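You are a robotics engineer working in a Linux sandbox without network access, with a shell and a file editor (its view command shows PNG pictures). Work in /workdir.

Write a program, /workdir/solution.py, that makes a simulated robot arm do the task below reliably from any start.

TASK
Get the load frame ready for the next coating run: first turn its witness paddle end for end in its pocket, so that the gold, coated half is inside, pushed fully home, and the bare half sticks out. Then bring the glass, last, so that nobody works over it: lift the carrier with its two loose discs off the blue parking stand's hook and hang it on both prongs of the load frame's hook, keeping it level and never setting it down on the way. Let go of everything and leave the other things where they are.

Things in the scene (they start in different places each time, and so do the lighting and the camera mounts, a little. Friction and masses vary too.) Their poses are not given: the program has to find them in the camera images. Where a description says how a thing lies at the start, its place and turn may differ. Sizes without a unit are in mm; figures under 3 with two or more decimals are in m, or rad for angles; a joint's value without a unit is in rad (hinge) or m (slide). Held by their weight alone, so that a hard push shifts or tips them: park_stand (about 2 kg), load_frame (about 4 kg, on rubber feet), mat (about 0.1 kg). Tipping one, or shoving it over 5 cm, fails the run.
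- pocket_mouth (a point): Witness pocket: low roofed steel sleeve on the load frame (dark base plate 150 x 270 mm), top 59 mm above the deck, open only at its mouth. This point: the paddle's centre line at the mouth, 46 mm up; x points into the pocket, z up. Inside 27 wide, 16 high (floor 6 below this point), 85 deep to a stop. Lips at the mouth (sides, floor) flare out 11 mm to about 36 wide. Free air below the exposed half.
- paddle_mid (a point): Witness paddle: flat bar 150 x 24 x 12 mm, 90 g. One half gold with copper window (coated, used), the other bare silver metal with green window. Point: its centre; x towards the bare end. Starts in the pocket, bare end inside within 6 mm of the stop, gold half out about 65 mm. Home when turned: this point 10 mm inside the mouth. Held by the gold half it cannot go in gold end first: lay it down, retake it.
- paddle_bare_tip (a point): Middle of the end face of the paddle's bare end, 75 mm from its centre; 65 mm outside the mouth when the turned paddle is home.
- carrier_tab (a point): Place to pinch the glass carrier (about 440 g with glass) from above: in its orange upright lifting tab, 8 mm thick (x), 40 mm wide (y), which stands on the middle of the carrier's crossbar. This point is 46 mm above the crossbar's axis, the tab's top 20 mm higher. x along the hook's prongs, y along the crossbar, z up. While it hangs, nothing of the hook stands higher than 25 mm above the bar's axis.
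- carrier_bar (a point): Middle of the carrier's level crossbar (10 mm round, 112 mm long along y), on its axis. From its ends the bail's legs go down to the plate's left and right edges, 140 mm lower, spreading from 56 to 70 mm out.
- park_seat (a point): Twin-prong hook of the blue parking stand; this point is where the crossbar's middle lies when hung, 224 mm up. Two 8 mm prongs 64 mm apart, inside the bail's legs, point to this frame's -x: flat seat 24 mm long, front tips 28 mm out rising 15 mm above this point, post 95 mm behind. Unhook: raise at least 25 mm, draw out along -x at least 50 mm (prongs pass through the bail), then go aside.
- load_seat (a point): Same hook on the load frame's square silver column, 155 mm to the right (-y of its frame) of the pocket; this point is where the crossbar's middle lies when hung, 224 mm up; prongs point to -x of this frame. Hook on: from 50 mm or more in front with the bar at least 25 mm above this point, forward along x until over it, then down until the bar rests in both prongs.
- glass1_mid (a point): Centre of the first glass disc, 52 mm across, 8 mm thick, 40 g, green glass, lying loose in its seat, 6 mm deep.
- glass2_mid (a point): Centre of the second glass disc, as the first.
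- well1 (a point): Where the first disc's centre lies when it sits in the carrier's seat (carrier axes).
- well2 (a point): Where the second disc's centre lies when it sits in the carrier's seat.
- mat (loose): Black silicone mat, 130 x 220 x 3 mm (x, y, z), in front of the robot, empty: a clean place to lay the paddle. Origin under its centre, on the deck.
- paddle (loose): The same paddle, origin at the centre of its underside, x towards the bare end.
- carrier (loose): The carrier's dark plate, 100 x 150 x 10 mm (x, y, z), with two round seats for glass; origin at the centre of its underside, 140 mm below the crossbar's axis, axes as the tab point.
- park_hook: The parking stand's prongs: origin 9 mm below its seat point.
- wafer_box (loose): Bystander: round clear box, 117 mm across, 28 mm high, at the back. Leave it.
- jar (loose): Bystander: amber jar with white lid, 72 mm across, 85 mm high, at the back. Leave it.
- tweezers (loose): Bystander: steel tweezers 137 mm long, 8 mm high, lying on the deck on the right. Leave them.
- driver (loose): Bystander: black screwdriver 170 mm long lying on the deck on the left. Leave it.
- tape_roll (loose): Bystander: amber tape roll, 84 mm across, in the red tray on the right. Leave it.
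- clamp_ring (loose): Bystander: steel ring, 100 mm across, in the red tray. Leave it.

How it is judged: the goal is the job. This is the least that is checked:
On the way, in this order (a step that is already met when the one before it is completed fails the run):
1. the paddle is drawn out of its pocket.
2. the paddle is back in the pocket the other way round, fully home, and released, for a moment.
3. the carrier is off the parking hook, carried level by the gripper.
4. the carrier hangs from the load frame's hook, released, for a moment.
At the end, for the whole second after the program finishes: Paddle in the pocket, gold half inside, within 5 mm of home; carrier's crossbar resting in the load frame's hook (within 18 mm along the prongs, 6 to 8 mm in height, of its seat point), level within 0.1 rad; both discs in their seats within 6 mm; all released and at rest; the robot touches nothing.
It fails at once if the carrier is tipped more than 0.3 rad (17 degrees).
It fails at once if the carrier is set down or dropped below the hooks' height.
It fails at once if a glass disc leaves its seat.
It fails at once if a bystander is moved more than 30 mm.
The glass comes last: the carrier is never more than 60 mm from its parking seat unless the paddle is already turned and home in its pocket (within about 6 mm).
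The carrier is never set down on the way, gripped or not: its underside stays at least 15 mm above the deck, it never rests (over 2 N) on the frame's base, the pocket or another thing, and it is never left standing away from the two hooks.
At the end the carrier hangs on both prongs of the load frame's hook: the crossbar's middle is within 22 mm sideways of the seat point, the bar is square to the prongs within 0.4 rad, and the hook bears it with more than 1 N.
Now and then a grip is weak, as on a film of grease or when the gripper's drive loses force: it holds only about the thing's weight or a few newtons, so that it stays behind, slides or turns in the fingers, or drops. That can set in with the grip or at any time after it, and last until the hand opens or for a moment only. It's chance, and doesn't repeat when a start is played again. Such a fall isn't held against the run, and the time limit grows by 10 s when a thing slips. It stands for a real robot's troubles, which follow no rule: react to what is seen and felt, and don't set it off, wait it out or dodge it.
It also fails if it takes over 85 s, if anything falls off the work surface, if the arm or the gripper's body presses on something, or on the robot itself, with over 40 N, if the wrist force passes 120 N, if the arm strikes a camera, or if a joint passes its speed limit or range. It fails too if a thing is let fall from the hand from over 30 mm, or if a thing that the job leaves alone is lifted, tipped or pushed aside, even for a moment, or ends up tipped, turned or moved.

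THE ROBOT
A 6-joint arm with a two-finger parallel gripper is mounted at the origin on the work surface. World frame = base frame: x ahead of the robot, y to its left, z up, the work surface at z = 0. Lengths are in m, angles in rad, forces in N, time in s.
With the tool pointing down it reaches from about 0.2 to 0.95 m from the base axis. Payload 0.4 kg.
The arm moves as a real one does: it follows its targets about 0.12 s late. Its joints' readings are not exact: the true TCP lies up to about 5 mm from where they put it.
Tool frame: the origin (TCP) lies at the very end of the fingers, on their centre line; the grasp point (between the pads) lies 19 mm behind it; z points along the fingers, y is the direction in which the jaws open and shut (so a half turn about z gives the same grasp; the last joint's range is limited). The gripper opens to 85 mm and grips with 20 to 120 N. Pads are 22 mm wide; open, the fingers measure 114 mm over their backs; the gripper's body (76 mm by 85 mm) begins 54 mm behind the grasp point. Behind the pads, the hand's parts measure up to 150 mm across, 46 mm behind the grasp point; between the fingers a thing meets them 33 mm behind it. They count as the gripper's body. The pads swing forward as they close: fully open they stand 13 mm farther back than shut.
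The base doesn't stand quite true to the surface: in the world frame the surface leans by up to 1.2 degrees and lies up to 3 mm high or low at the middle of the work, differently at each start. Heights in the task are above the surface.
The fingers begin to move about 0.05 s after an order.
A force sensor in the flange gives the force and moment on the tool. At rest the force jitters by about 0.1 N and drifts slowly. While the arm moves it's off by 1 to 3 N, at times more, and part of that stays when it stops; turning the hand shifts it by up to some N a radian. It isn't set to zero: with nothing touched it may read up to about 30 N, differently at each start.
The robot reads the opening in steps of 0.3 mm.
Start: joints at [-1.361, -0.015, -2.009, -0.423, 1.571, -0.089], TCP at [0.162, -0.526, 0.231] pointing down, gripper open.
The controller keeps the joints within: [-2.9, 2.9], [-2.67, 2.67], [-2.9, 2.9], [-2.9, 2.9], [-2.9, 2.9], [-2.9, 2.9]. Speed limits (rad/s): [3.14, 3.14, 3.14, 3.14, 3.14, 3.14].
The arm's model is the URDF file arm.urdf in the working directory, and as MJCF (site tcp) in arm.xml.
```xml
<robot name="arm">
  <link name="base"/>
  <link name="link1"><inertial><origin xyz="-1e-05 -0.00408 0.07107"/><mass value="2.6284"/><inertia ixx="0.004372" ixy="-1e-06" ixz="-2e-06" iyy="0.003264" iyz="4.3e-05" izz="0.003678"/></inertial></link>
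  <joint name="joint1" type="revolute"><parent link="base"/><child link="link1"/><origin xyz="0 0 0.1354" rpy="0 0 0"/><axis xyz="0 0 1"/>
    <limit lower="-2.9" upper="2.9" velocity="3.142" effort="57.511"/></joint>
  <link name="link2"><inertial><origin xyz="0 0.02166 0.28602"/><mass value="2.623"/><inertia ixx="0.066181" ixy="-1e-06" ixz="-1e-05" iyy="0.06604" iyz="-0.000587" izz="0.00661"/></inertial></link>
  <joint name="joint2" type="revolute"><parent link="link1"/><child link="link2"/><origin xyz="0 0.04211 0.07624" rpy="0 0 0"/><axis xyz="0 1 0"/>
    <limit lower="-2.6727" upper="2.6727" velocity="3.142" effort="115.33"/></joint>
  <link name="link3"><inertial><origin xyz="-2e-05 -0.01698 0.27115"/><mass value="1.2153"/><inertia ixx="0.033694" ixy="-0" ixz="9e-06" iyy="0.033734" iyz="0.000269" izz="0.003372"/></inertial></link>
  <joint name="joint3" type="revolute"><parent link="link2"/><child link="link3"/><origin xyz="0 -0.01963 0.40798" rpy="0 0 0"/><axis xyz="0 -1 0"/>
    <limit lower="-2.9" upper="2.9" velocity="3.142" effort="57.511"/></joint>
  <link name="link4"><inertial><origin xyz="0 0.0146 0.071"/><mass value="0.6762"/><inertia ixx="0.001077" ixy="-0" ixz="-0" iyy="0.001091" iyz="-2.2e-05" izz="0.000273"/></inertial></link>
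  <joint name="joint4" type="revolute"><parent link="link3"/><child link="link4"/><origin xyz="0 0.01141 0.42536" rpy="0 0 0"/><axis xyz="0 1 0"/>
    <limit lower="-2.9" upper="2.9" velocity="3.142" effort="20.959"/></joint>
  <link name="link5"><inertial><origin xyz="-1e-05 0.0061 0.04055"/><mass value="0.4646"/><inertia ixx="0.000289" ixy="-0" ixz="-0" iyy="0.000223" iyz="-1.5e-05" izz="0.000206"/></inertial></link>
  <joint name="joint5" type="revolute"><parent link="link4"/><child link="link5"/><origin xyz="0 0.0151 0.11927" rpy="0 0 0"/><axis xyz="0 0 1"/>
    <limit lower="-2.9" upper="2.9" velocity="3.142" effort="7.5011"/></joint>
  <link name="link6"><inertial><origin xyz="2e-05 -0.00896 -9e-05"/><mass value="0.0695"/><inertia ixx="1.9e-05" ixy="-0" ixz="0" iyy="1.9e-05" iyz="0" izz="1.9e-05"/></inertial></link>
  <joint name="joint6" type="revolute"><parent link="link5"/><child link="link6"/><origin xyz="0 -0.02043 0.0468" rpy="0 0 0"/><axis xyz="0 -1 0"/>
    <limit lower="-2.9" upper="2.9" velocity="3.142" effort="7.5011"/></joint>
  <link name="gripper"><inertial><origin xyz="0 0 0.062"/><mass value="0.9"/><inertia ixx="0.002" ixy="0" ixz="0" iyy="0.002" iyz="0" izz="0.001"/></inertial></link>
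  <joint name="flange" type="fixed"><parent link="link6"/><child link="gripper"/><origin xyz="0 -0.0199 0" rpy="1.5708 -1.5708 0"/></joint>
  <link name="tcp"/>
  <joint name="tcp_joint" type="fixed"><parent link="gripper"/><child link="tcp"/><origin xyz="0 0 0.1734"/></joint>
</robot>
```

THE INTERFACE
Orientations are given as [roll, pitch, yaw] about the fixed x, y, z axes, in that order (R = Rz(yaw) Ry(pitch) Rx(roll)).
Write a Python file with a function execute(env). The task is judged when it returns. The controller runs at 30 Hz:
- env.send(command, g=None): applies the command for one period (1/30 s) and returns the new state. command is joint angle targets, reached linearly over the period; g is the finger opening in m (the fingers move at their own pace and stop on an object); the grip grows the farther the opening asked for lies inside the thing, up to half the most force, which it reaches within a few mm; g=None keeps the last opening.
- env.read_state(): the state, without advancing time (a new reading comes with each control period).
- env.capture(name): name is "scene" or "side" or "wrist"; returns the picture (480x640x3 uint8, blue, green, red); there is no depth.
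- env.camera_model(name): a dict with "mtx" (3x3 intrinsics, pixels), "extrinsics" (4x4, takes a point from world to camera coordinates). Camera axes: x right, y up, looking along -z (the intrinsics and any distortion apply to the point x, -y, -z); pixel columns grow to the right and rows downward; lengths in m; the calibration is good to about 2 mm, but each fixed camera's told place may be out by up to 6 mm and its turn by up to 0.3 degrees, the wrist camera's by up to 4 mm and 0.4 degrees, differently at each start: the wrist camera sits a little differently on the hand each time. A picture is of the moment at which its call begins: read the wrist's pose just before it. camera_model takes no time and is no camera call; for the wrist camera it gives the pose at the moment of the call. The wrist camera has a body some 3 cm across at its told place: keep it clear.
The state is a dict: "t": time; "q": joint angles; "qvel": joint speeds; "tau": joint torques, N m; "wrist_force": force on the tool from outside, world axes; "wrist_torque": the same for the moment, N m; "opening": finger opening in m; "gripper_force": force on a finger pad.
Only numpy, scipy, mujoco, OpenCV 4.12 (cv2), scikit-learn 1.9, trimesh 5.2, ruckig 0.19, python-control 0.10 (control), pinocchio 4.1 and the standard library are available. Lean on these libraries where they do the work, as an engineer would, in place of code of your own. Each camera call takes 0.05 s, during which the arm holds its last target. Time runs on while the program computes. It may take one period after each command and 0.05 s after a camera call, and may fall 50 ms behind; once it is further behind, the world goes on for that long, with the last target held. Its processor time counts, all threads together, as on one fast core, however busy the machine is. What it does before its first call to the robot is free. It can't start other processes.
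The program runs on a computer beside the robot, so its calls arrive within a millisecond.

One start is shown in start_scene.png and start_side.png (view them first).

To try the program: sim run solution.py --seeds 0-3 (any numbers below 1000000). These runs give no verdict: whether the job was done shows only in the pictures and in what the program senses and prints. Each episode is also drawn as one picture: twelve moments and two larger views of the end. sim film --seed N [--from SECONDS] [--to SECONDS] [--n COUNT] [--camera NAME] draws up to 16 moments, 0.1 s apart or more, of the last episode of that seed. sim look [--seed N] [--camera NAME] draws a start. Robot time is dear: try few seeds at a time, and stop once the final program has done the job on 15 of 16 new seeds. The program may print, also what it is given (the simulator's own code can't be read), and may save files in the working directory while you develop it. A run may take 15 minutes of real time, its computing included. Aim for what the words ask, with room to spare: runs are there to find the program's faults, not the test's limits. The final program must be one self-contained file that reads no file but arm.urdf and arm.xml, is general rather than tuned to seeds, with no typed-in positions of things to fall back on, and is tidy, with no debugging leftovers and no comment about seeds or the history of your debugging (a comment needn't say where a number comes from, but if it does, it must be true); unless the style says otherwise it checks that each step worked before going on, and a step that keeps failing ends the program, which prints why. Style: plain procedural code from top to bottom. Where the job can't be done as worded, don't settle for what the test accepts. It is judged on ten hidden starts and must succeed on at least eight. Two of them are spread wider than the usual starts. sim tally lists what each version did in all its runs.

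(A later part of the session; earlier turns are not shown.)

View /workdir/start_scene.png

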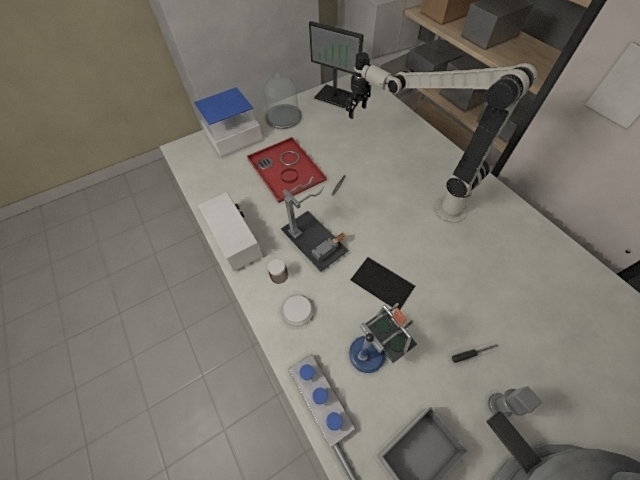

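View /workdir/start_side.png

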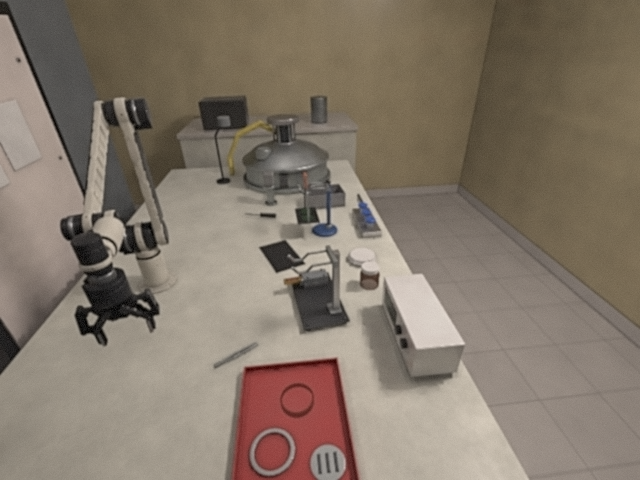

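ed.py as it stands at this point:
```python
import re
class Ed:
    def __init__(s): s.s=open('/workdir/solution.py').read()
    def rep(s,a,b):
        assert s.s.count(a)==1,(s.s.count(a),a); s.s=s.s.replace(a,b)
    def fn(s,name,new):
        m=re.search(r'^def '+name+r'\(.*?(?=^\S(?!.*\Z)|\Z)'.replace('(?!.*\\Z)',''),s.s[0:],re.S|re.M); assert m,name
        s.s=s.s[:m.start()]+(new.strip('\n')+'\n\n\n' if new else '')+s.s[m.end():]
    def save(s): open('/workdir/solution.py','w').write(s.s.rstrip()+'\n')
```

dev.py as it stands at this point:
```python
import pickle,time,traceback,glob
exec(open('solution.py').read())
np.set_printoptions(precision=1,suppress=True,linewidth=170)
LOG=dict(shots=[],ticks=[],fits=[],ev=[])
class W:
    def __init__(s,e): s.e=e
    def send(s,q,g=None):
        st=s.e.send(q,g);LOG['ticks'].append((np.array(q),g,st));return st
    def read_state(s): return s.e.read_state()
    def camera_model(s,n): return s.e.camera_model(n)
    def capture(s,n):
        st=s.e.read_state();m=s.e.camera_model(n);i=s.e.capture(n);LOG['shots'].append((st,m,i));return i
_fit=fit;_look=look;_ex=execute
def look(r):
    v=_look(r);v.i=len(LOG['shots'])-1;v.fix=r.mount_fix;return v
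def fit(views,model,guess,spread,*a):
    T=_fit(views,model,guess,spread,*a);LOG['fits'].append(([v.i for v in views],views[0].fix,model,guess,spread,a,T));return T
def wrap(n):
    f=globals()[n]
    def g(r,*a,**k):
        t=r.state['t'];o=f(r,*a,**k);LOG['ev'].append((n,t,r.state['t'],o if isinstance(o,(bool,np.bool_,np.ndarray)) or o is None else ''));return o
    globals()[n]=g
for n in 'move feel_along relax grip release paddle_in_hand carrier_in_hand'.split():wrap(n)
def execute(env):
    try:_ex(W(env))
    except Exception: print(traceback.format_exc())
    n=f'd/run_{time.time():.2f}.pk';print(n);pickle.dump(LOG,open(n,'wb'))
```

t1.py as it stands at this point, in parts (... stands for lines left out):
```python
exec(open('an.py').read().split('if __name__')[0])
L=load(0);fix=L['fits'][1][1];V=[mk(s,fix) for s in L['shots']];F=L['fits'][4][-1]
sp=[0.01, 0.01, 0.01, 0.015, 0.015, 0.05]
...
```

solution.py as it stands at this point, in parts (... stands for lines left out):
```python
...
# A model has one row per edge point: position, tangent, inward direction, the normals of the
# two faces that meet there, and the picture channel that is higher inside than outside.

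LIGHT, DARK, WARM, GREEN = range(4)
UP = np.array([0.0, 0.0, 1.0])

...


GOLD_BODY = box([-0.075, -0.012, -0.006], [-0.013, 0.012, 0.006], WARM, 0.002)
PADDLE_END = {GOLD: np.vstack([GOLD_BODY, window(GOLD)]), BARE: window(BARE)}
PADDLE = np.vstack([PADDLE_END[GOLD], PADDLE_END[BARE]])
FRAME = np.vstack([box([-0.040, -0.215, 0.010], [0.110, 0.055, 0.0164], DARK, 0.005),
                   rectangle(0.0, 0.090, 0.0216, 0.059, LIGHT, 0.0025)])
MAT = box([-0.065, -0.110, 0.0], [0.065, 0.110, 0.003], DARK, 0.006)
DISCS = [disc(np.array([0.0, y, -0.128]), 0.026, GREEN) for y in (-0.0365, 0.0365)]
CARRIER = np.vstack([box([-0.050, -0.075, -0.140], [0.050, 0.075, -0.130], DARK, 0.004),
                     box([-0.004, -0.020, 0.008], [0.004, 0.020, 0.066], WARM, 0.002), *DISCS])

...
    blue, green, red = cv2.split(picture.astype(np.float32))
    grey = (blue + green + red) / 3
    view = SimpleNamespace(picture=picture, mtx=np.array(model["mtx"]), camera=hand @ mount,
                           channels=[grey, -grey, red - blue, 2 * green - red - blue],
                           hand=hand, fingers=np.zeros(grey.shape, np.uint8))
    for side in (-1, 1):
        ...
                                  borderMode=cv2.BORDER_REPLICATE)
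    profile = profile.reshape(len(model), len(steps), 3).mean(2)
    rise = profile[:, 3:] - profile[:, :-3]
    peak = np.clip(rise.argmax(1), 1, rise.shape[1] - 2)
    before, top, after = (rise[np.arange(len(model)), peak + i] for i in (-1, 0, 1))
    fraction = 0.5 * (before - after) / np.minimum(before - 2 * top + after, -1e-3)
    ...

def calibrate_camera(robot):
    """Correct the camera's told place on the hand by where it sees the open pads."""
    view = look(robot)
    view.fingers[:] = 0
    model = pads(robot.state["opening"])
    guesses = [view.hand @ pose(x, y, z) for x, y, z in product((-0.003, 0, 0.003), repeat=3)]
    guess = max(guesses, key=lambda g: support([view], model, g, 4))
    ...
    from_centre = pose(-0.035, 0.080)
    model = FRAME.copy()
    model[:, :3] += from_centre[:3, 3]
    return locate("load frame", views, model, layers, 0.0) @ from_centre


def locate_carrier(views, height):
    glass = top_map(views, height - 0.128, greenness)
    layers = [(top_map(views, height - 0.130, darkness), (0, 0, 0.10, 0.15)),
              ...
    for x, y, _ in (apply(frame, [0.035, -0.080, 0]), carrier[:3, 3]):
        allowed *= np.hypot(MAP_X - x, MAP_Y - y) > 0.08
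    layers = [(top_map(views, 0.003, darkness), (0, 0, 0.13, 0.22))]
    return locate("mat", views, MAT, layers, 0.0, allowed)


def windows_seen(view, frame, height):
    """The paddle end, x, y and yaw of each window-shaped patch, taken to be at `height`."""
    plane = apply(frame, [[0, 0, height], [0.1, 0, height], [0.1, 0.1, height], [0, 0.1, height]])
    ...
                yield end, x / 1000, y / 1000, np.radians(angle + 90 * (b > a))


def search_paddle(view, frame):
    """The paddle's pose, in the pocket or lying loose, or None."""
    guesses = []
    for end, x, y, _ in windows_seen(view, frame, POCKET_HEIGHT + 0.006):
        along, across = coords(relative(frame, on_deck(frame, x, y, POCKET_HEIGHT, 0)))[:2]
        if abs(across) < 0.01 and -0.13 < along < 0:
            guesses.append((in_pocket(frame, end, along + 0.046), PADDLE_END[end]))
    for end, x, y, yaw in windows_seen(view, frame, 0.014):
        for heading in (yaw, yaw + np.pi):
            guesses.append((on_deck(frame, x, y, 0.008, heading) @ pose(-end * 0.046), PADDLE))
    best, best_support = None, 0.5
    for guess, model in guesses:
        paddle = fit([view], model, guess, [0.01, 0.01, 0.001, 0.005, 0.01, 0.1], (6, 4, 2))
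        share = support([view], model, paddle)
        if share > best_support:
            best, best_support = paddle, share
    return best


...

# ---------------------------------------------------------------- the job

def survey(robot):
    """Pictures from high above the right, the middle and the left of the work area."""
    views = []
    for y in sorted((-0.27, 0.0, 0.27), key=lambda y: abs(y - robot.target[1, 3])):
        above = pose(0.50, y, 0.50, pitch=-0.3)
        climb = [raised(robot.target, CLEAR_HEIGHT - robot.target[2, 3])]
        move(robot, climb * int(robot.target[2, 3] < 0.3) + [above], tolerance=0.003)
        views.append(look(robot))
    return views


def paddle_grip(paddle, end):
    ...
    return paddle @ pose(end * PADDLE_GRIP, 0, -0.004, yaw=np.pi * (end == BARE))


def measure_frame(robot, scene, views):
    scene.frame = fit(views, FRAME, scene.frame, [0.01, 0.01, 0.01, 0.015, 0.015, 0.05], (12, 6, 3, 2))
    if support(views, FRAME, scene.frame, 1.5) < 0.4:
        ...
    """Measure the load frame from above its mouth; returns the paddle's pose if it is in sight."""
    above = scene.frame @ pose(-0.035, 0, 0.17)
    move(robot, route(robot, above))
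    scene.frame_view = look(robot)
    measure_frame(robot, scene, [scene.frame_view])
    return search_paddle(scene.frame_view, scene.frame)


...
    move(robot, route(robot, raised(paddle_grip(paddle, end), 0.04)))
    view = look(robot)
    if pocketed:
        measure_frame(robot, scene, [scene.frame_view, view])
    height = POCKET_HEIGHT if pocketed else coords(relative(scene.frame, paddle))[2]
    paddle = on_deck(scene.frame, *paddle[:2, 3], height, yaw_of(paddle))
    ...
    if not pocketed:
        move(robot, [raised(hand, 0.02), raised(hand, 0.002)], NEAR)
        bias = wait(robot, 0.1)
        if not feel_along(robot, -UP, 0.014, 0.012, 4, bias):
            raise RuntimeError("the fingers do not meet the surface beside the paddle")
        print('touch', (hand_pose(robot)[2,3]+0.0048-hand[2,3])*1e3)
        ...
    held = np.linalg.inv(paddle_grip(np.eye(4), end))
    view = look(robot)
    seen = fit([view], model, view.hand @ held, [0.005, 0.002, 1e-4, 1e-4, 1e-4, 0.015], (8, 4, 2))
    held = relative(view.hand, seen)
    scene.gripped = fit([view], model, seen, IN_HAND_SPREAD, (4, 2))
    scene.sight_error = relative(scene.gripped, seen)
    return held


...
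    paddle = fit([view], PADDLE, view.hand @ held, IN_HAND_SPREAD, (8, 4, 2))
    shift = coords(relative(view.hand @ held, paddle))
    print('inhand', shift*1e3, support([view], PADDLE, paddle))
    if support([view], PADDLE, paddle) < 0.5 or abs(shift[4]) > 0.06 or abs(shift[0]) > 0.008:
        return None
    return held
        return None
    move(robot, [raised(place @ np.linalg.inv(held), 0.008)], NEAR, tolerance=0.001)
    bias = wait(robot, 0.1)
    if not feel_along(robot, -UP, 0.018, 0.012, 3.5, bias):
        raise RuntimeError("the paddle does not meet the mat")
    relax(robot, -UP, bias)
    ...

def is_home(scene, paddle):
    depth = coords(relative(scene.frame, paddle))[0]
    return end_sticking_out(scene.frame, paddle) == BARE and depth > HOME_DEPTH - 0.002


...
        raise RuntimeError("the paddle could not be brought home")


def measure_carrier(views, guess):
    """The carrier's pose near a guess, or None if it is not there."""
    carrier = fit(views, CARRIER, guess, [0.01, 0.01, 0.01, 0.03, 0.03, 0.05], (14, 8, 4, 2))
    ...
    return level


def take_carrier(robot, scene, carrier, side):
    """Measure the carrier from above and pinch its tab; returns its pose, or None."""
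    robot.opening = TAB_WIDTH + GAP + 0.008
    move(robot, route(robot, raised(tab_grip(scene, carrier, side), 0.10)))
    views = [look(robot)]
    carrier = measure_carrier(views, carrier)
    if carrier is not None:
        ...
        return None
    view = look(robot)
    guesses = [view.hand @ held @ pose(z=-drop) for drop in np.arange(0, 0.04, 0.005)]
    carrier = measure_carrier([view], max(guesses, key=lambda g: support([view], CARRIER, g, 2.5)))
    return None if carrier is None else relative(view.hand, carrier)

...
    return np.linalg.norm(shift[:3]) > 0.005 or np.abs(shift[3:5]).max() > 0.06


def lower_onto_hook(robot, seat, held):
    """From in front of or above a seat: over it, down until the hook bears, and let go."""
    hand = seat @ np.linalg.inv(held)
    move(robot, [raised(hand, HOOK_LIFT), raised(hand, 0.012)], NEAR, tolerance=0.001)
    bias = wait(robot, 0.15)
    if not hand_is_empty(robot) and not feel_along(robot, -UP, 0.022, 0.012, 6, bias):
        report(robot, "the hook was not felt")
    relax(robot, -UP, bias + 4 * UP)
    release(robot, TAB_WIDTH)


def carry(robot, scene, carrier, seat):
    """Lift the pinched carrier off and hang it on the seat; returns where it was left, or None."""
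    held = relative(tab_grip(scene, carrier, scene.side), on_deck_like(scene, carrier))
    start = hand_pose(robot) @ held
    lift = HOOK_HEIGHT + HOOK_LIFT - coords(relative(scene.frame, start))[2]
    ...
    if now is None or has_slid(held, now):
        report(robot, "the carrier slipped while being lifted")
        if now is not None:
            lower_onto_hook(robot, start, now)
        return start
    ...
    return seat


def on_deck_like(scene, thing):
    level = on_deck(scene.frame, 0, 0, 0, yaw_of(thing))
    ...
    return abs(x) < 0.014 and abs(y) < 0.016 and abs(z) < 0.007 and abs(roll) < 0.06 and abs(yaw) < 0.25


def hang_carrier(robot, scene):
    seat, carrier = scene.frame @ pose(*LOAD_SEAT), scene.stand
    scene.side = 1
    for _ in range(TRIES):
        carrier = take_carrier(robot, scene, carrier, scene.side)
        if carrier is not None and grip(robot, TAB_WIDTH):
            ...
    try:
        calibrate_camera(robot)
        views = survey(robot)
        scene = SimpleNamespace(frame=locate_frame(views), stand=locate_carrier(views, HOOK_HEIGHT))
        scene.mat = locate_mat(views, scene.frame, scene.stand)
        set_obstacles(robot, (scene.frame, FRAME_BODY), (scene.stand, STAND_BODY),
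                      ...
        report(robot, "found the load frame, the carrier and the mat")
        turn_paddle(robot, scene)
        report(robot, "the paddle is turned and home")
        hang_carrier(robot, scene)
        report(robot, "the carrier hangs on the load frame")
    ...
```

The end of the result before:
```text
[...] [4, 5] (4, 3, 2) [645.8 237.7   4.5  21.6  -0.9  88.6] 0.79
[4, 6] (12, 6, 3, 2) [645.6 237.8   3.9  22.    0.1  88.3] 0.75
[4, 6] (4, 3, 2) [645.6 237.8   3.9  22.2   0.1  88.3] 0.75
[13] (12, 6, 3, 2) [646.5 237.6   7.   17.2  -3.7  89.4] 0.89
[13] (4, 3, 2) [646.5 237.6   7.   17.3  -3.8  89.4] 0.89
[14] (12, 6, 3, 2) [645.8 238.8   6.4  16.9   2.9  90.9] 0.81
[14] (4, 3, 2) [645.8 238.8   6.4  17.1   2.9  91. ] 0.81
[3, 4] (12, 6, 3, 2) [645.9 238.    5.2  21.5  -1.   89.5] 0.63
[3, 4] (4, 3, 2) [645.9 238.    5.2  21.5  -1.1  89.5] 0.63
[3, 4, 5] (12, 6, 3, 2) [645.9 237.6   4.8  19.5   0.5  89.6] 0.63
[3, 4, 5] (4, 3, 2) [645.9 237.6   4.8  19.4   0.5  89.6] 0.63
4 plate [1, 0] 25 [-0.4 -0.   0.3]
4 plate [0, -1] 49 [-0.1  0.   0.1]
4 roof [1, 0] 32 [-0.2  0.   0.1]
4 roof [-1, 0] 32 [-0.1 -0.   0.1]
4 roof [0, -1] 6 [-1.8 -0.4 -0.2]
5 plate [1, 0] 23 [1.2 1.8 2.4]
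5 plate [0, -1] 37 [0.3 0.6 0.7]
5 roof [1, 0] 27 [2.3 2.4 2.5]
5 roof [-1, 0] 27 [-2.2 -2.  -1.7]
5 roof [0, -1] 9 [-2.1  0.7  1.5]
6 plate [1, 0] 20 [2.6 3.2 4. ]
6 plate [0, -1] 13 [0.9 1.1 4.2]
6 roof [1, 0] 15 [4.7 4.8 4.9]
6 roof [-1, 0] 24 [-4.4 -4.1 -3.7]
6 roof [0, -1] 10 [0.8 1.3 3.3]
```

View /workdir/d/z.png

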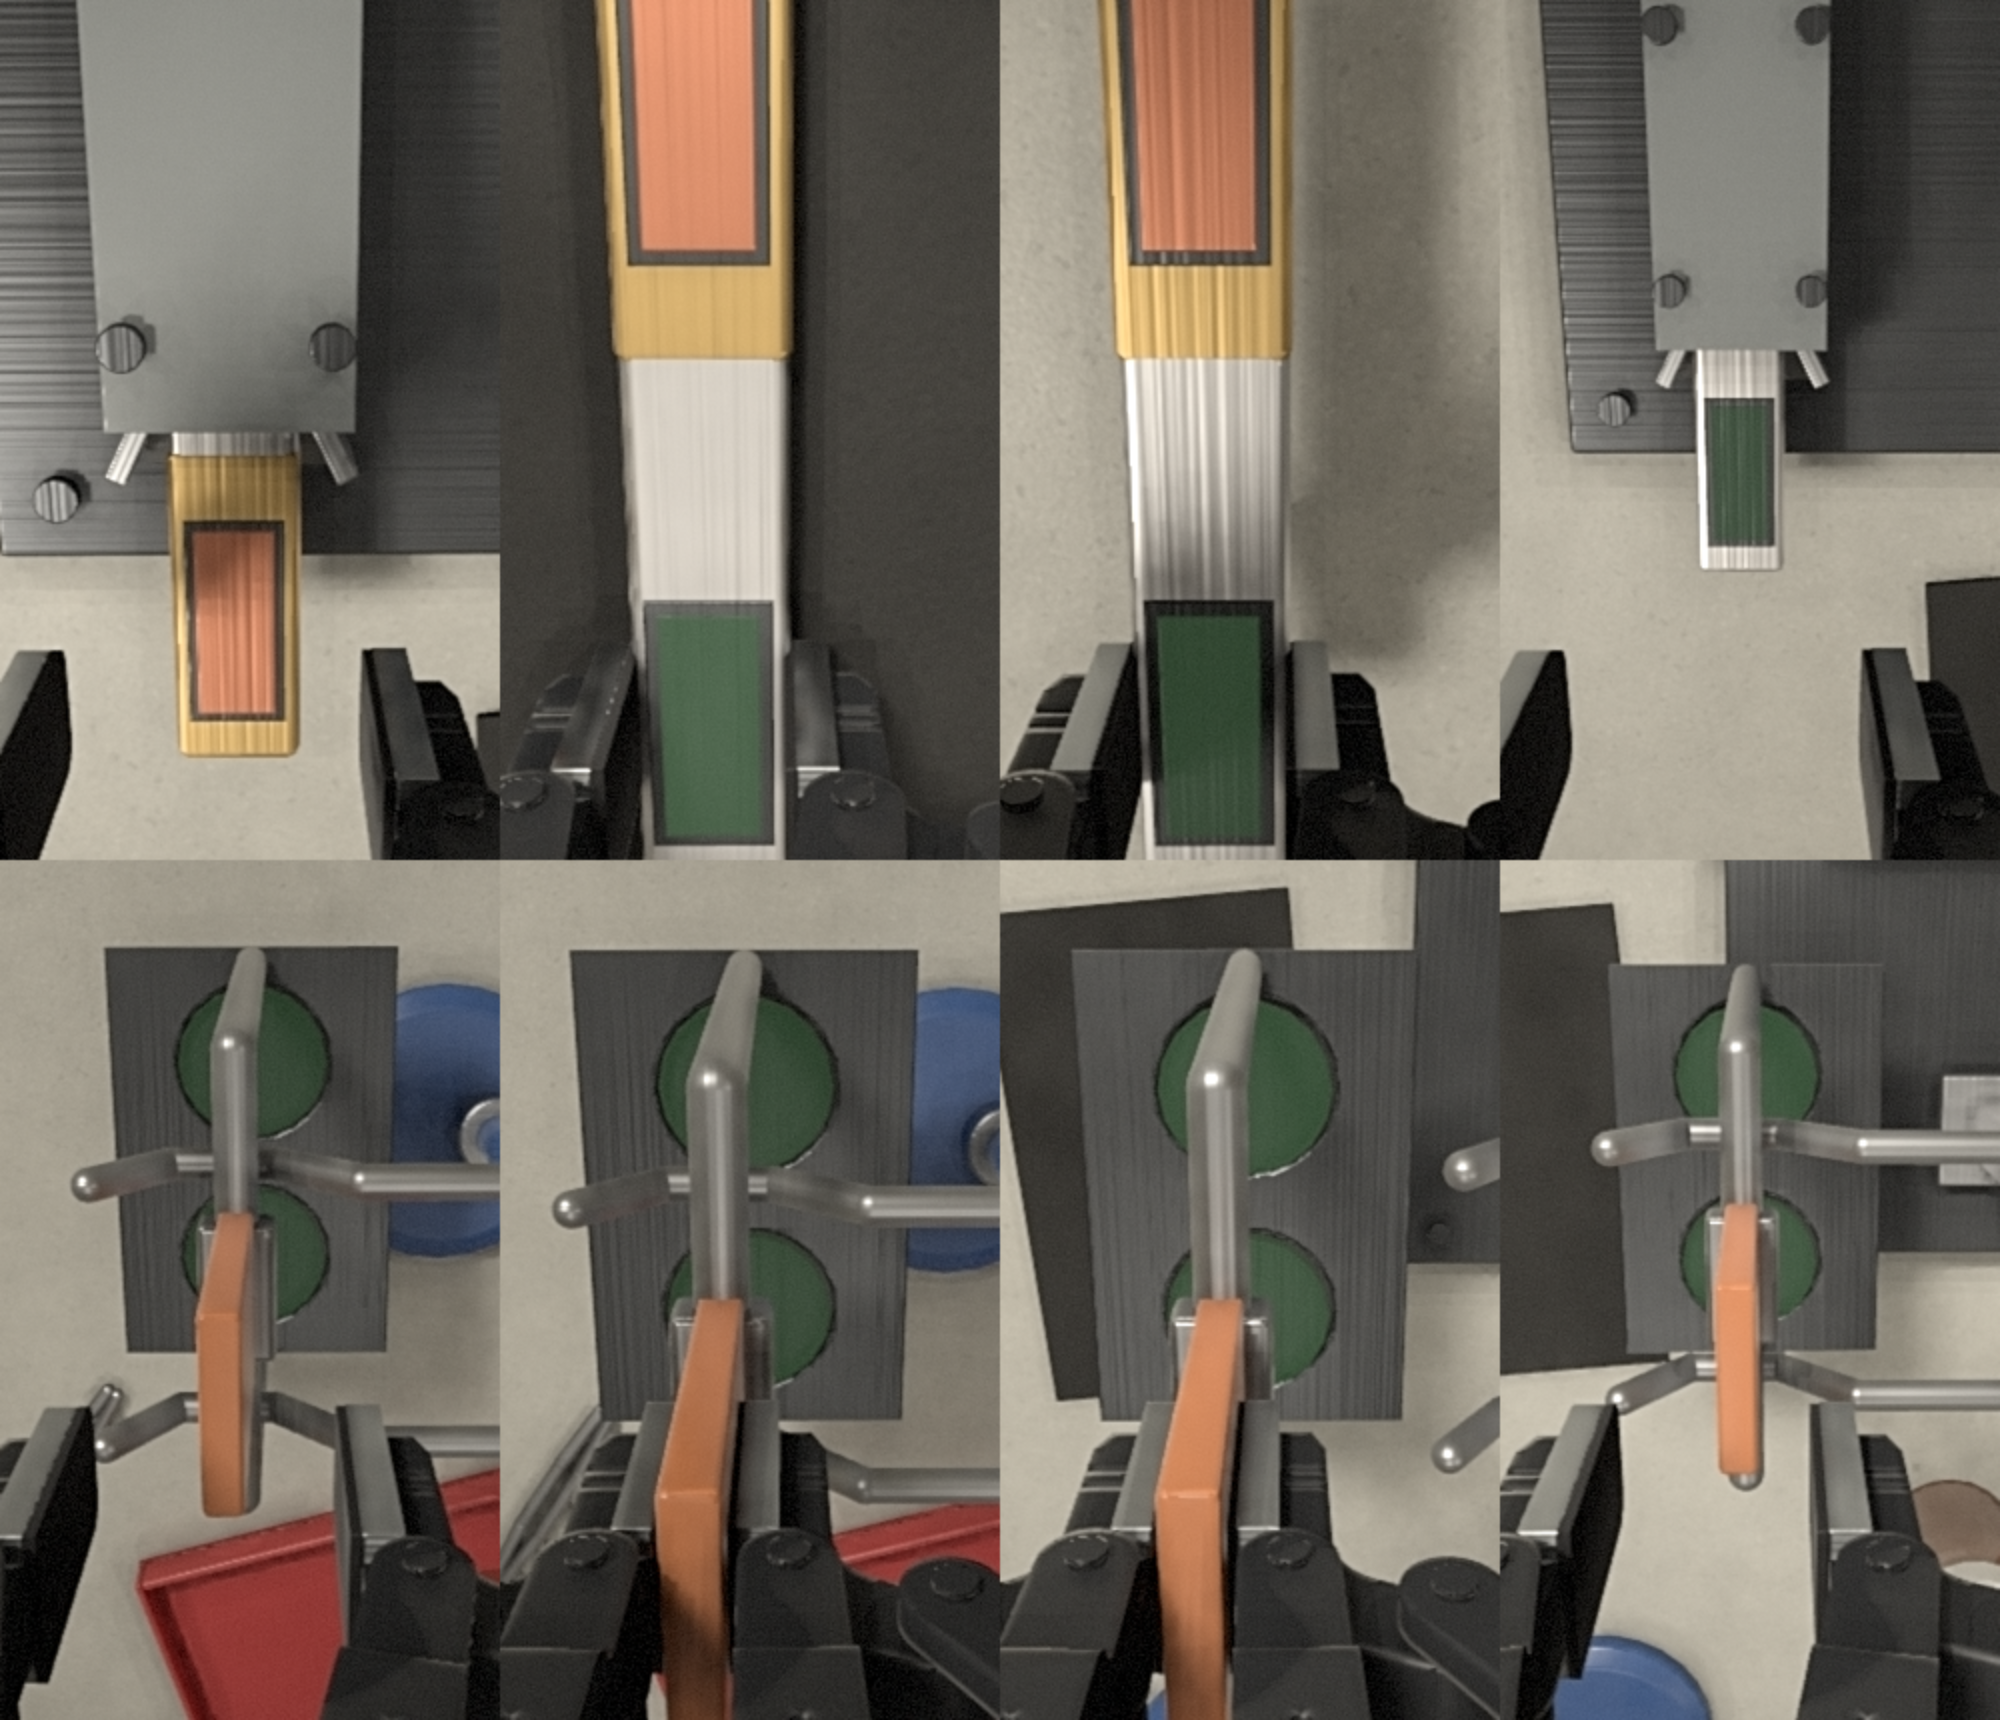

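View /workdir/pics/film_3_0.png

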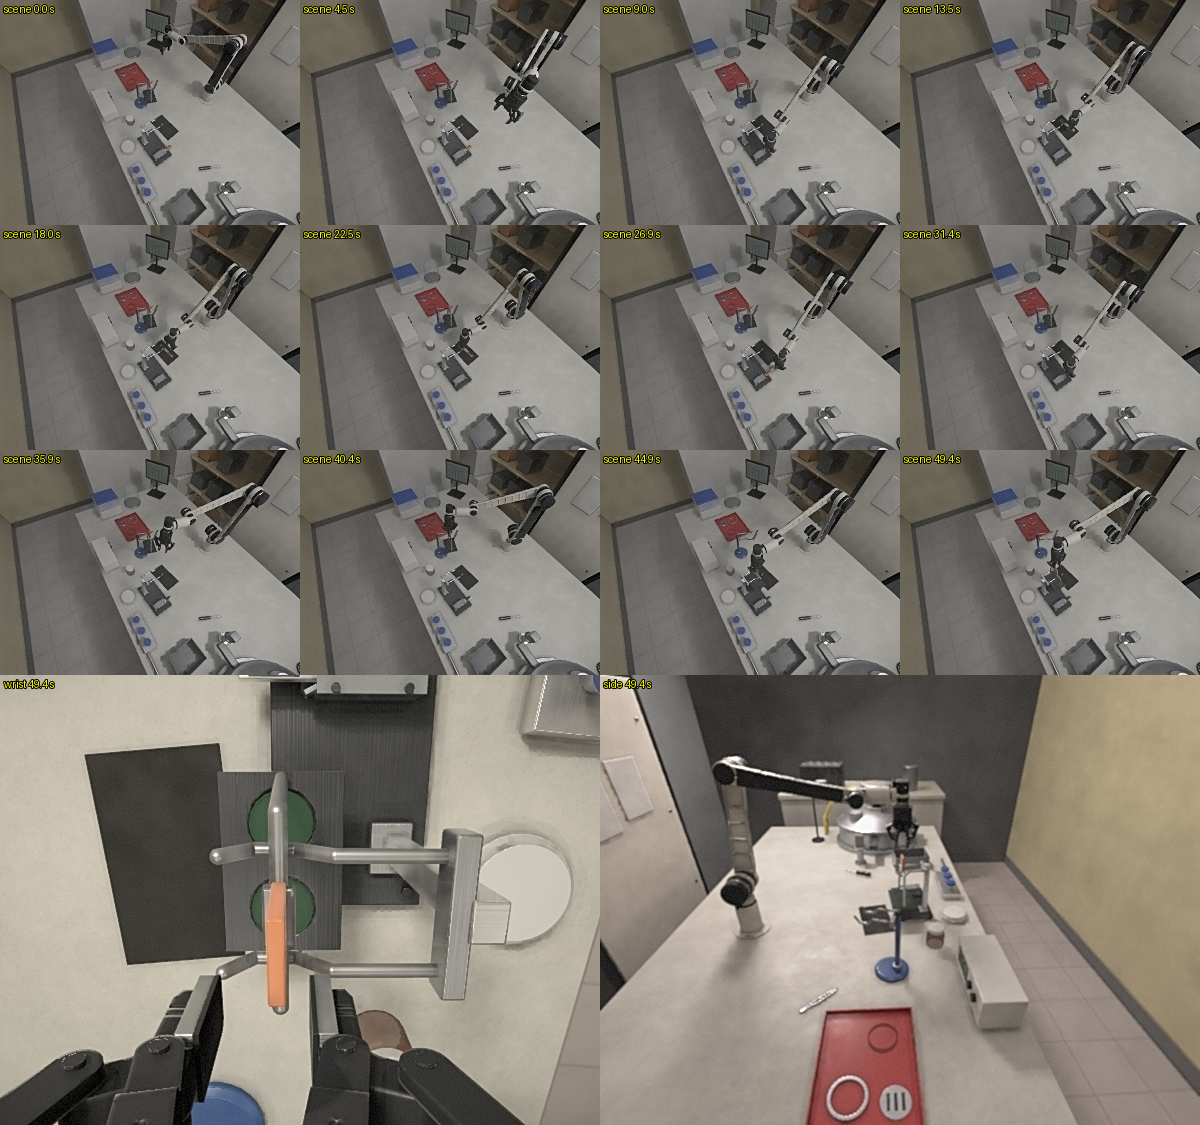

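```bash
cd /workdir; python - <<'E'
from ed import Ed
e=Ed()
e.rep("LIGHT, DARK, WARM, GREEN = range(4)","LIGHT, DARK, WARM, GREEN, EITHER = range(5)  # EITHER: lighter or darker")
e.fn('window','''
def window(end, channel):
    return np.vstack([rectangle(end * 0.0247, end * 0.0669, 0.00934, 0.0064, DARK, 0.002),
                      rectangle(end * 0.0270, end * 0.0649, 0.00752, 0.0064, channel, 0.002)])
''')
e.rep("window(GOLD)]), BARE: window(BARE)}","window(GOLD, LIGHT)]), BARE: window(BARE, GREEN)}")
e.rep("[0.050, 0.075, -0.130], DARK","[0.050, 0.075, -0.130], EITHER")
e.rep("2 * green - red - blue],","2 * green - red - blue, grey],")
e.rep("    peak = np.clip(","    rise = np.where(model[:, 15:] == EITHER, np.abs(rise), rise)\n    peak = np.clip(")
e.fn('windows_seen','''
def copper_windows(view, frame, height):
    """The x, y and yaw of each patch like the gold half's window, taken to be at `height`."""
    plane = apply(frame, [[0, 0, height], [0.1, 0, height], [0.1, 0.1, height], [0, 0.1, height]])
    to_plane = cv2.getPerspectiveTransform(np.float32(project(view, plane)), np.float32(plane[:, :2]))
    mask = cv2.inRange(cv2.cvtColor(view.picture, cv2.COLOR_BGR2HSV), (2, 60, 50), (13, 255, 255))
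    mask = cv2.morphologyEx(mask, cv2.MORPH_OPEN, np.ones((3, 3)))
    for contour in cv2.findContours(mask, cv2.RETR_EXTERNAL, cv2.CHAIN_APPROX_SIMPLE)[0]:
        flat = cv2.perspectiveTransform(np.float32(contour), to_plane)
        (x, y), (a, b), angle = cv2.minAreaRect(flat * 1000)
        if 28 < max(a, b) < 50 and 9 < min(a, b) < 23:
            yield x / 1000, y / 1000, np.radians(angle + 90 * (b > a))
''')
e.fn('search_paddle','''
def search_paddle(view, frame):
    """The paddle's pose, in the pocket or lying loose, or None."""
    found = []
    for end, model in PADDLE_END.items():
        ends = model[np.abs(model[:, 4]) > 0.5]
        guess = max((in_pocket(frame, end, depth) for depth in np.arange(-0.05, 0.014, 0.002)),
                    key=lambda g: support([view], ends, g, 2.5))
        paddle = fit([view], model, guess, [0.005, 0.002, 0.001, 0.005, 0.01, 0.03], (6, 4, 2))
        found.append((min(support([view], part, paddle, 1.5) for part in (model, ends)), paddle))
    for (x, y, yaw), turn in product(copper_windows(view, frame, 0.014), (0, np.pi)):
        guess = on_deck(frame, x, y, 0.008, yaw + turn) @ pose(0.046)
        paddle = fit([view], PADDLE, guess, [0.01, 0.01, 0.004, 0.005, 0.05, 0.1], (8, 6, 4, 2))
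        found.append((support([view], PADDLE, paddle, 1.5), paddle))
    share, paddle = max(found, key=lambda entry: entry[0])
    return paddle if share > 0.5 else None
''')
e.fn('locate','''
def locate(views, model, layers, height, allowed=1.0):
    """Search the whole work area for a thing whose origin is at `height`; None if it is not there."""
    match = match_rectangles(layers, allowed)
    if match is None:
        return None
    guess = pose(match[0], match[1], height, yaw=match[2])
    where = fit(views, model, guess, [0.02, 0.02, 0.008, 0.01, 0.01, 0.1], (14, 9, 5, 3))
    return where if support(views, model, where, 2.5) > 0.45 else None
''')
e.rep('''    return locate("load frame", views, model, layers, 0.0) @ from_centre''','''    centre = locate(views, model, layers, 0.0)
    if centre is None:
        raise RuntimeError("cannot find the load frame")
    return centre @ from_centre''')
e.fn('locate_carrier','''
def locate_carrier(views):
    """The carrier on a hook or, after a fall, on the deck, with its x away from the robot."""
    for height in (HOOK_HEIGHT, CARRIER_DROP):
        glass = top_map(views, height - 0.128, greenness)
        layers = [(top_map(views, height - 0.130, darkness), (0, 0, 0.10, 0.15)),
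                  (glass, (0, -0.0365, 0.048, 0.048)), (glass, (0, 0.0365, 0.048, 0.048))]
        carrier = locate(views, CARRIER, layers, height)
        if carrier is not None:
            return carrier if carrier[:2, 0] @ carrier[:2, 3] > 0 else carrier @ pose(yaw=np.pi)
    raise RuntimeError("cannot find the carrier with its discs")
''')
e.rep('''    return locate("mat", views, MAT, layers, 0.0, allowed)''','''    mat = locate(views, MAT, layers, 0.0, allowed)
    if mat is None:
        raise RuntimeError("cannot find the mat")
    return mat''')
e.rep("locate_carrier(views, HOOK_HEIGHT))","locate_carrier(views))")
e.fn('survey','''
def survey(robot):
    """Pictures from high above the right, the middle and the left of the work area."""
    views, path = [], [raised(robot.target, max(CLEAR_HEIGHT - robot.target[2, 3], 0.01))]
    for y in np.sign(robot.target[1, 3] + 1e-9) * np.array([0.27, 0.0, -0.27]):
        move(robot, path + [pose(0.50, y, 0.50, pitch=-0.3)], tolerance=0.003)
        views.append(look(robot))
        path = []
    return views
''')
e.fn('measure_frame','''
def measure_frame(scene, view):
    spread = [0.01, 0.01, 0.01, 0.015, 0.015, 0.05]
    scene.frame = fit([view], FRAME, scene.frame, spread, (12, 6, 3, 2))
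    if support([view], FRAME, scene.frame, 1.5) < 0.4:
        raise RuntimeError("cannot make out the pocket")
''')
e.rep('''    scene.frame_view = look(robot)
    measure_frame(robot, scene, [scene.frame_view])
    return search_paddle(scene.frame_view, scene.frame)''','''    view = look(robot)
    measure_frame(scene, view)
    return search_paddle(view, scene.frame)''')
e.rep("measure_frame(robot, scene, [scene.frame_view, view])","measure_frame(scene, view)")
e.rep('''    held = relative(view.hand, seen)
    scene.gripped = fit([view], model, seen, IN_HAND_SPREAD, (4, 2))
    scene.sight_error = relative(scene.gripped, seen)
    return held''','''    return relative(view.hand, seen)''')
e.rep("0.014, 0.012, 4, bias","0.014, 0.009, 4, bias")
e.rep("0.018, 0.012, 3.5","0.018, 0.010, 3.5")
e.rep("abs(shift[4]) > 0.06","abs(shift[4]) > 0.08")
e.fn('on_deck_like','')
e.fn('measure_carrier','''
def measure_carrier(view, guess):
    """The carrier's pose near a guess, or None if it is not there."""
    carrier = fit([view], CARRIER, guess, [0.01, 0.01, 0.01, 0.03, 0.03, 0.05], (12, 8, 4, 2))
    return carrier if support([view], CARRIER, carrier, 1.5) > 0.45 else None
''')
e.fn('tab_grip','''
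def tab_grip(scene, carrier):
    """The upright hand's pose on the tab, with the jaws along the prongs."""
    hand = on_deck(scene.frame, 0, 0, 0, yaw_of(carrier) + np.pi / 2)
    hand[:3, 3] = apply(carrier, [0, 0, TAB_GRIP])
    return hand
''')
e.fn('take_carrier','''
def take_carrier(robot, scene, carrier):
    """Measure the carrier twice on the way down and pinch its tab; True if the grip is firm."""
    robot.opening = TAB_WIDTH + GAP + 0.008
    for height in (0.10, 0.055):
        move(robot, route(robot, raised(tab_grip(scene, carrier), height)))
        carrier = measure_carrier(look(robot), carrier)
        if carrier is None:
            report(robot, "the carrier is not where it was expected")
            return False
    hand = tab_grip(scene, carrier)
    move(robot, [raised(hand, 0.045), hand], NEAR, tolerance=0.0005)
    return grip(robot, TAB_WIDTH)
''')
e.rep("measure_carrier([view], max(","measure_carrier(view, max(")
e.fn('lower_onto_hook','''
def lower_onto_hook(robot, seat, held):
    """From in front of or above a seat: over it, then down until the hook bears the carrier."""
    hand = seat @ np.linalg.inv(held)
    move(robot, [raised(hand, HOOK_LIFT), raised(hand, 0.010)], NEAR, tolerance=0.001)
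    bias = wait(robot, 0.15)
    if not hand_is_empty(robot) and not feel_along(robot, -UP, 0.020, 0.010, 4.5, bias):
        report(robot, "the hook was not felt")
''')
e.fn('carry','''
def carry(robot, scene, seat):
    """Lift the pinched carrier off and hang it on the seat; returns where it should now be."""
    held = pose(z=-TAB_GRIP, yaw=-np.pi / 2)
    start = hand_pose(robot) @ held
    height = coords(relative(scene.frame, start))[2]
    hooked = height > HOOK_HEIGHT - 0.03
    move(robot, [raised(robot.target, HOOK_LIFT)], NEAR, tolerance=0.002)
    now = carrier_in_hand(robot, held)
    if now is None or has_slid(held, now):
        report(robot, "the carrier slipped while being lifted")
        if now is not None:
            lower_onto_hook(robot, start, now)
        return start
    held = now
    out = pose(*-HOOK_FRONT * hooked * start[:3, 0]) @ robot.target
    front = seat @ pose(-HOOK_FRONT, 0, HOOK_LIFT)
    body = hand_with(held, balls(CARRIER_BODY[::2], 0.008))
    path = [out] + route(robot, front @ np.linalg.inv(held), body, out)
    now = carrier_in_hand(robot, held) if move(robot, path, CARRY, 0.002, hand_is_empty) else None
    if now is None:
        report(robot, "the carrier was lost on the way")
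        return None
    if has_slid(held, now):
        report(robot, "the carrier slid on the way")
        held = now
        move(robot, [front @ np.linalg.inv(held)], NEAR, tolerance=0.003)
    lower_onto_hook(robot, seat, held)
    return seat
''')
e.fn('hang_carrier','''
def watch_until_still(robot, carrier):
    """The released carrier's pose once it has stopped swinging, or None if it is not there."""
    swing = []
    for _ in range(30):
        carrier = measure_carrier(look(robot), carrier)
        if carrier is None:
            return None
        swing.append(apply(carrier, [0, 0, -0.13]) @ robot.target[:3, 1])
        if len(swing) >= 5 and np.ptp(swing[-5:]) < 0.0005:
            break
        wait(robot, 0.1)
    print('swing',np.array(swing)*1e3-swing[-1]*1e3)
    return carrier


def hang_carrier(robot, scene):
    seat, carrier = scene.frame @ pose(*LOAD_SEAT), scene.stand
    set_obstacles(robot, (scene.frame, FRAME_BODY), (scene.stand, STAND_BODY), (carrier, CARRIER_BODY))
    for _ in range(TRIES):
        if take_carrier(robot, scene, carrier):
            set_obstacles(robot, (scene.frame, FRAME_BODY), (scene.stand, STAND_BODY))
            carrier = carry(robot, scene, seat)
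        release(robot, TAB_WIDTH)
        move(robot, [raised(robot.target, 0.075)], NEAR, tolerance=0.001)
        if carrier is not None:
            carrier = watch_until_still(robot, carrier)
        if carrier is None:
            carrier = locate_carrier(survey(robot))
        print('hang',coords(relative(seat,carrier))*1e3)
        if hangs_on(seat, carrier):
            return
        set_obstacles(robot, (scene.frame, FRAME_BODY), (scene.stand, STAND_BODY), (carrier, CARRIER_BODY))
    raise RuntimeError("the carrier could not be hung on the load frame")
''')
e.rep('''    return end_sticking_out(scene.frame, paddle) == BARE and''','''    print('depth',depth*1e3)
    return end_sticking_out(scene.frame, paddle) == BARE and''')
e.save()
E
cat > t1.py <<'E'
exec(open('an.py').read().split('if __name__')[0]);import time
L=load(0);fix=L['fits'][1][1];V=[mk(s,fix) for s in L['shots']];F=L['fits'][4][-1]
for i in(2,3,4,9,13,14):
    t=time.process_time();p=search_paddle(V[i],F);print(i,None if p is None else coords(relative(F,p))*1e3,time.process_time()-t)
for f in L['fits'][-5:]:
    T=measure_carrier(V[f[0][-1]],f[3]);print(coords(T)*1e3,support([V[f[0][-1]]],CARRIER,T,1.5),[round(support([V[f[0][-1]]],d,T,3),2) for d in DISCS])
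E
python t1.py; sim run dev.py --seeds 1-4
```

```text
2 [  5.3   2.6  46.2  -0.3   0.8 -12.4] 0.08183278099999991
3 [ 5.6  2.2 46.   0.2  0.4 -8.6] 0.071636437
4 [ 6.1  0.  45.5 -0.1 -2.5 -3.8] 0.07648804699999978
9 [-171.1  -79.7    6.8    0.2   -5.7 1670.8] 0.043765046000000085
13 [  10.6    1.1   45.8    0.2   -0.6 3139.3] 0.04642667499999997
14 [  10.4    2.    45.8    0.1    1.  3132.1] 0.05512920700000001
[ 497.7 -246.6  223.3    7.5    7.9 -289.2] 0.7585034013605442 [np.float64(0.61), np.float64(0.82)]
[ 497.9 -246.7  223.4    7.7    8.3 -287.9] 0.7585034013605442 [np.float64(0.61), np.float64(0.82)]
[ 498.6 -246.   260.1    3.3   12.8 -286.9] 0.8089887640449438 [np.float64(0.52), np.float64(0.79)]
[555.   67.5 264.4  23.4  -2.9  91.2] 0.7877094972067039 [np.float64(0.6), np.float64(0.75)]
[632.1  74.3 226.7  11.8  11.7  93.5] 0.7993197278911565 [np.float64(0.61), np.float64(0.68)]
seed 1: ran (64.31 s, 0.42 s of it while the program computed)
  peaks (forces smoothed over 0.04 s; joint_speed as a share of its limit): {'wrist_N': 21.81, 'joint_speed': 0.61}
  printed:
      4.5 s  found the load frame, the carrier and the mat
    depth 5.737214733784635
    inhand [ -1.1   0.2  -0.6   0.2 -13.   -1. ] 0.7202072538860104
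    inhand [ -1.    0.   -0.3   0.1 -14.7  -0.7] 0.703125
     16.7 s  the paddle lies on the mat
    depth -140.95275018654735
    touch 1.3774742845435486
    inhand [  0.4  -0.1  -4.1  -0.  -25.9  -2. ] 0.5535714285714286
    inhand [  0.6  -0.1  -4.5  -0.2 -27.2  -2.4] 0.5929203539823009
     27.8 s  the paddle is blocked 97 mm short of home
    inhand [  0.6  -0.1  -4.5  -0.2 -27.4  -2.3] 0.6238938053097345
    inhand [  0.4  -0.1  -4.1   0.  -25.6  -1.3] 0.5446428571428571
     33.7 s  the paddle lies on the mat
    depth -141.19389861896815
    touch -3.011899970397681
    inhand [ 0.2 -0.4 -3.2 -0.6 -4.5  3.2] 0.6205357142857143
    inhand [  0.5  -0.4  -4.2  -0.3 -16.9   1.8] 0.7155555555555555
    depth 10.490028888492597
     49.0 s  the paddle is turned and home
    swing [ 0.7  0.1 -0.6 -0.6  0.1  0.3  0.  -0.4 -0.4 -0.1  0. ]
    hang [ 0.9 -1.4 -0.6 -4.7  1.6  0.9]
     63.0 s  the carrier hangs on the load frame
    d/run_1799217721.03.pk
seed 2: ran (51.69 s, 0.54 s of it while the program computed)
  peaks (forces smoothed over 0.04 s; joint_speed as a share of its limit): {'wrist_N': 18.48, 'joint_speed': 0.62}
  printed:
      4.5 s  found the load frame, the carrier and the mat
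    depth 6.611736538558177
    inhand [ -1.2   0.1  -0.6  -0.2 -17.8   0.6] 0.642512077294686
    inhand [-0.8  0.  -0.9 -0.2 -7.3  1.6] 0.7339901477832512
     17.9 s  the paddle lies on the mat
    depth -40.27489424582714
    touch 0.03718255877224654
    inhand [-0.3 -0.  -2.2  0.4 10.9 -1.9] 0.8936170212765957
    inhand [-0.6  0.1 -0.7  0.4 27.7 -4. ] 0.6923076923076923
    depth 10.454345646134232
     34.8 s  the paddle is turned and home
    swing [ 0.7  0.4 -0.4 -0.4  0.   0.4  0.2 -0.2 -0.1  0.   0. ]
    hang [ 1.  -0.6 -2.6  4.3 -0.8 -4.6]
     50.3 s  the carrier hangs on the load frame
    d/run_1799217699.66.pk
seed 3: ran (50.81 s, 0.64 s of it while the program computed)
  peaks (forces smoothed over 0.04 s; joint_speed as a share of its limit): {'wrist_N': 18.32, 'joint_speed': 0.63}
  printed:
      4.5 s  found the load frame, the carrier and the mat
    depth 8.220205090609944
    inhand [ -1.1  -0.1   0.4   0.3 -32.6  -2.3] 0.6
    inhand [ -1.   -0.1   0.9  -0.2 -30.9  -3.9] 0.7474226804123711
     18.0 s  the paddle lies on the mat
    depth -112.93408978745789
    touch 0.8275865258343837
    inhand [ 0.2 -0.1 -3.2 -0.4 -8.3 -0.2] 0.740909090909091
    inhand [-0.1 -0.1 -1.5 -0.3 11.9 -2.6] 0.7330316742081447
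    depth 10.632922767458197
     34.4 s  the paddle is turned and home
    swing [ 1.   0.1 -0.8 -0.4  0.4  0.6 -0.  -0.5 -0.3  0.3  0.4  0.  -0.2 -0.1 -0.   0. ]
    hang [ 0.4 -2.5 -3.5  1.2  6.6 -2.1]
     49.4 s  the carrier hangs on the load frame
    d/run_1799217693.91.pk
seed 4: ran (59.75 s, 0.43 s of it while the program computed)
  peaks (forces smoothed over 0.04 s; joint_speed as a share of its limit): {'wrist_N': 17.2, 'joint_speed': 0.62}
  printed:
      4.5 s  found the load frame, the carrier and the mat
    depth 5.595010961513935
    inhand [ -1.2   0.2  -0.1   0.2 -22.5   3.1] 0.8282828282828283
    inhand [ -1.    0.2   0.5  -0.2 -23.1   1.8] 0.8131313131313131
     17.6 s  the paddle lies on the mat
    depth -92.19964564005772
    touch 0.9178322889406686
     24.6 s  the paddle slipped
    depth -93.69461005653234
    touch 4.052201306898649
    inhand [-0.2 -0.1 -1.4 -0.1 16.  -1.9] 0.7892376681614349
    inhand [-0.  -0.  -1.6 -0.1 20.3 -2.3] 0.7757847533632287
    depth 10.920259431667523
     42.5 s  the paddle is turned and home
    swing [ 1.   0.1 -0.8 -0.6  0.4  0.6  0.  -0.5 -0.3  0.2  0.3 -0.  -0.2 -0.2 -0.   0. ]
    hang [ 1.   0.5 -1.6 -0.7  3.6 -0.7]
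     58.4 s  the carrier hangs on the load frame
    d/run_1799217732.64.pk
seed 1 drawn, picture: /workdir/pics/film_7_1.png
seed 2 drawn, picture: /workdir/pics/film_7_2.png
seed 3 drawn, picture: /workdir/pics/film_7_3.png
seed 4 drawn, picture: /workdir/pics/film_7_4.png
4 run
```

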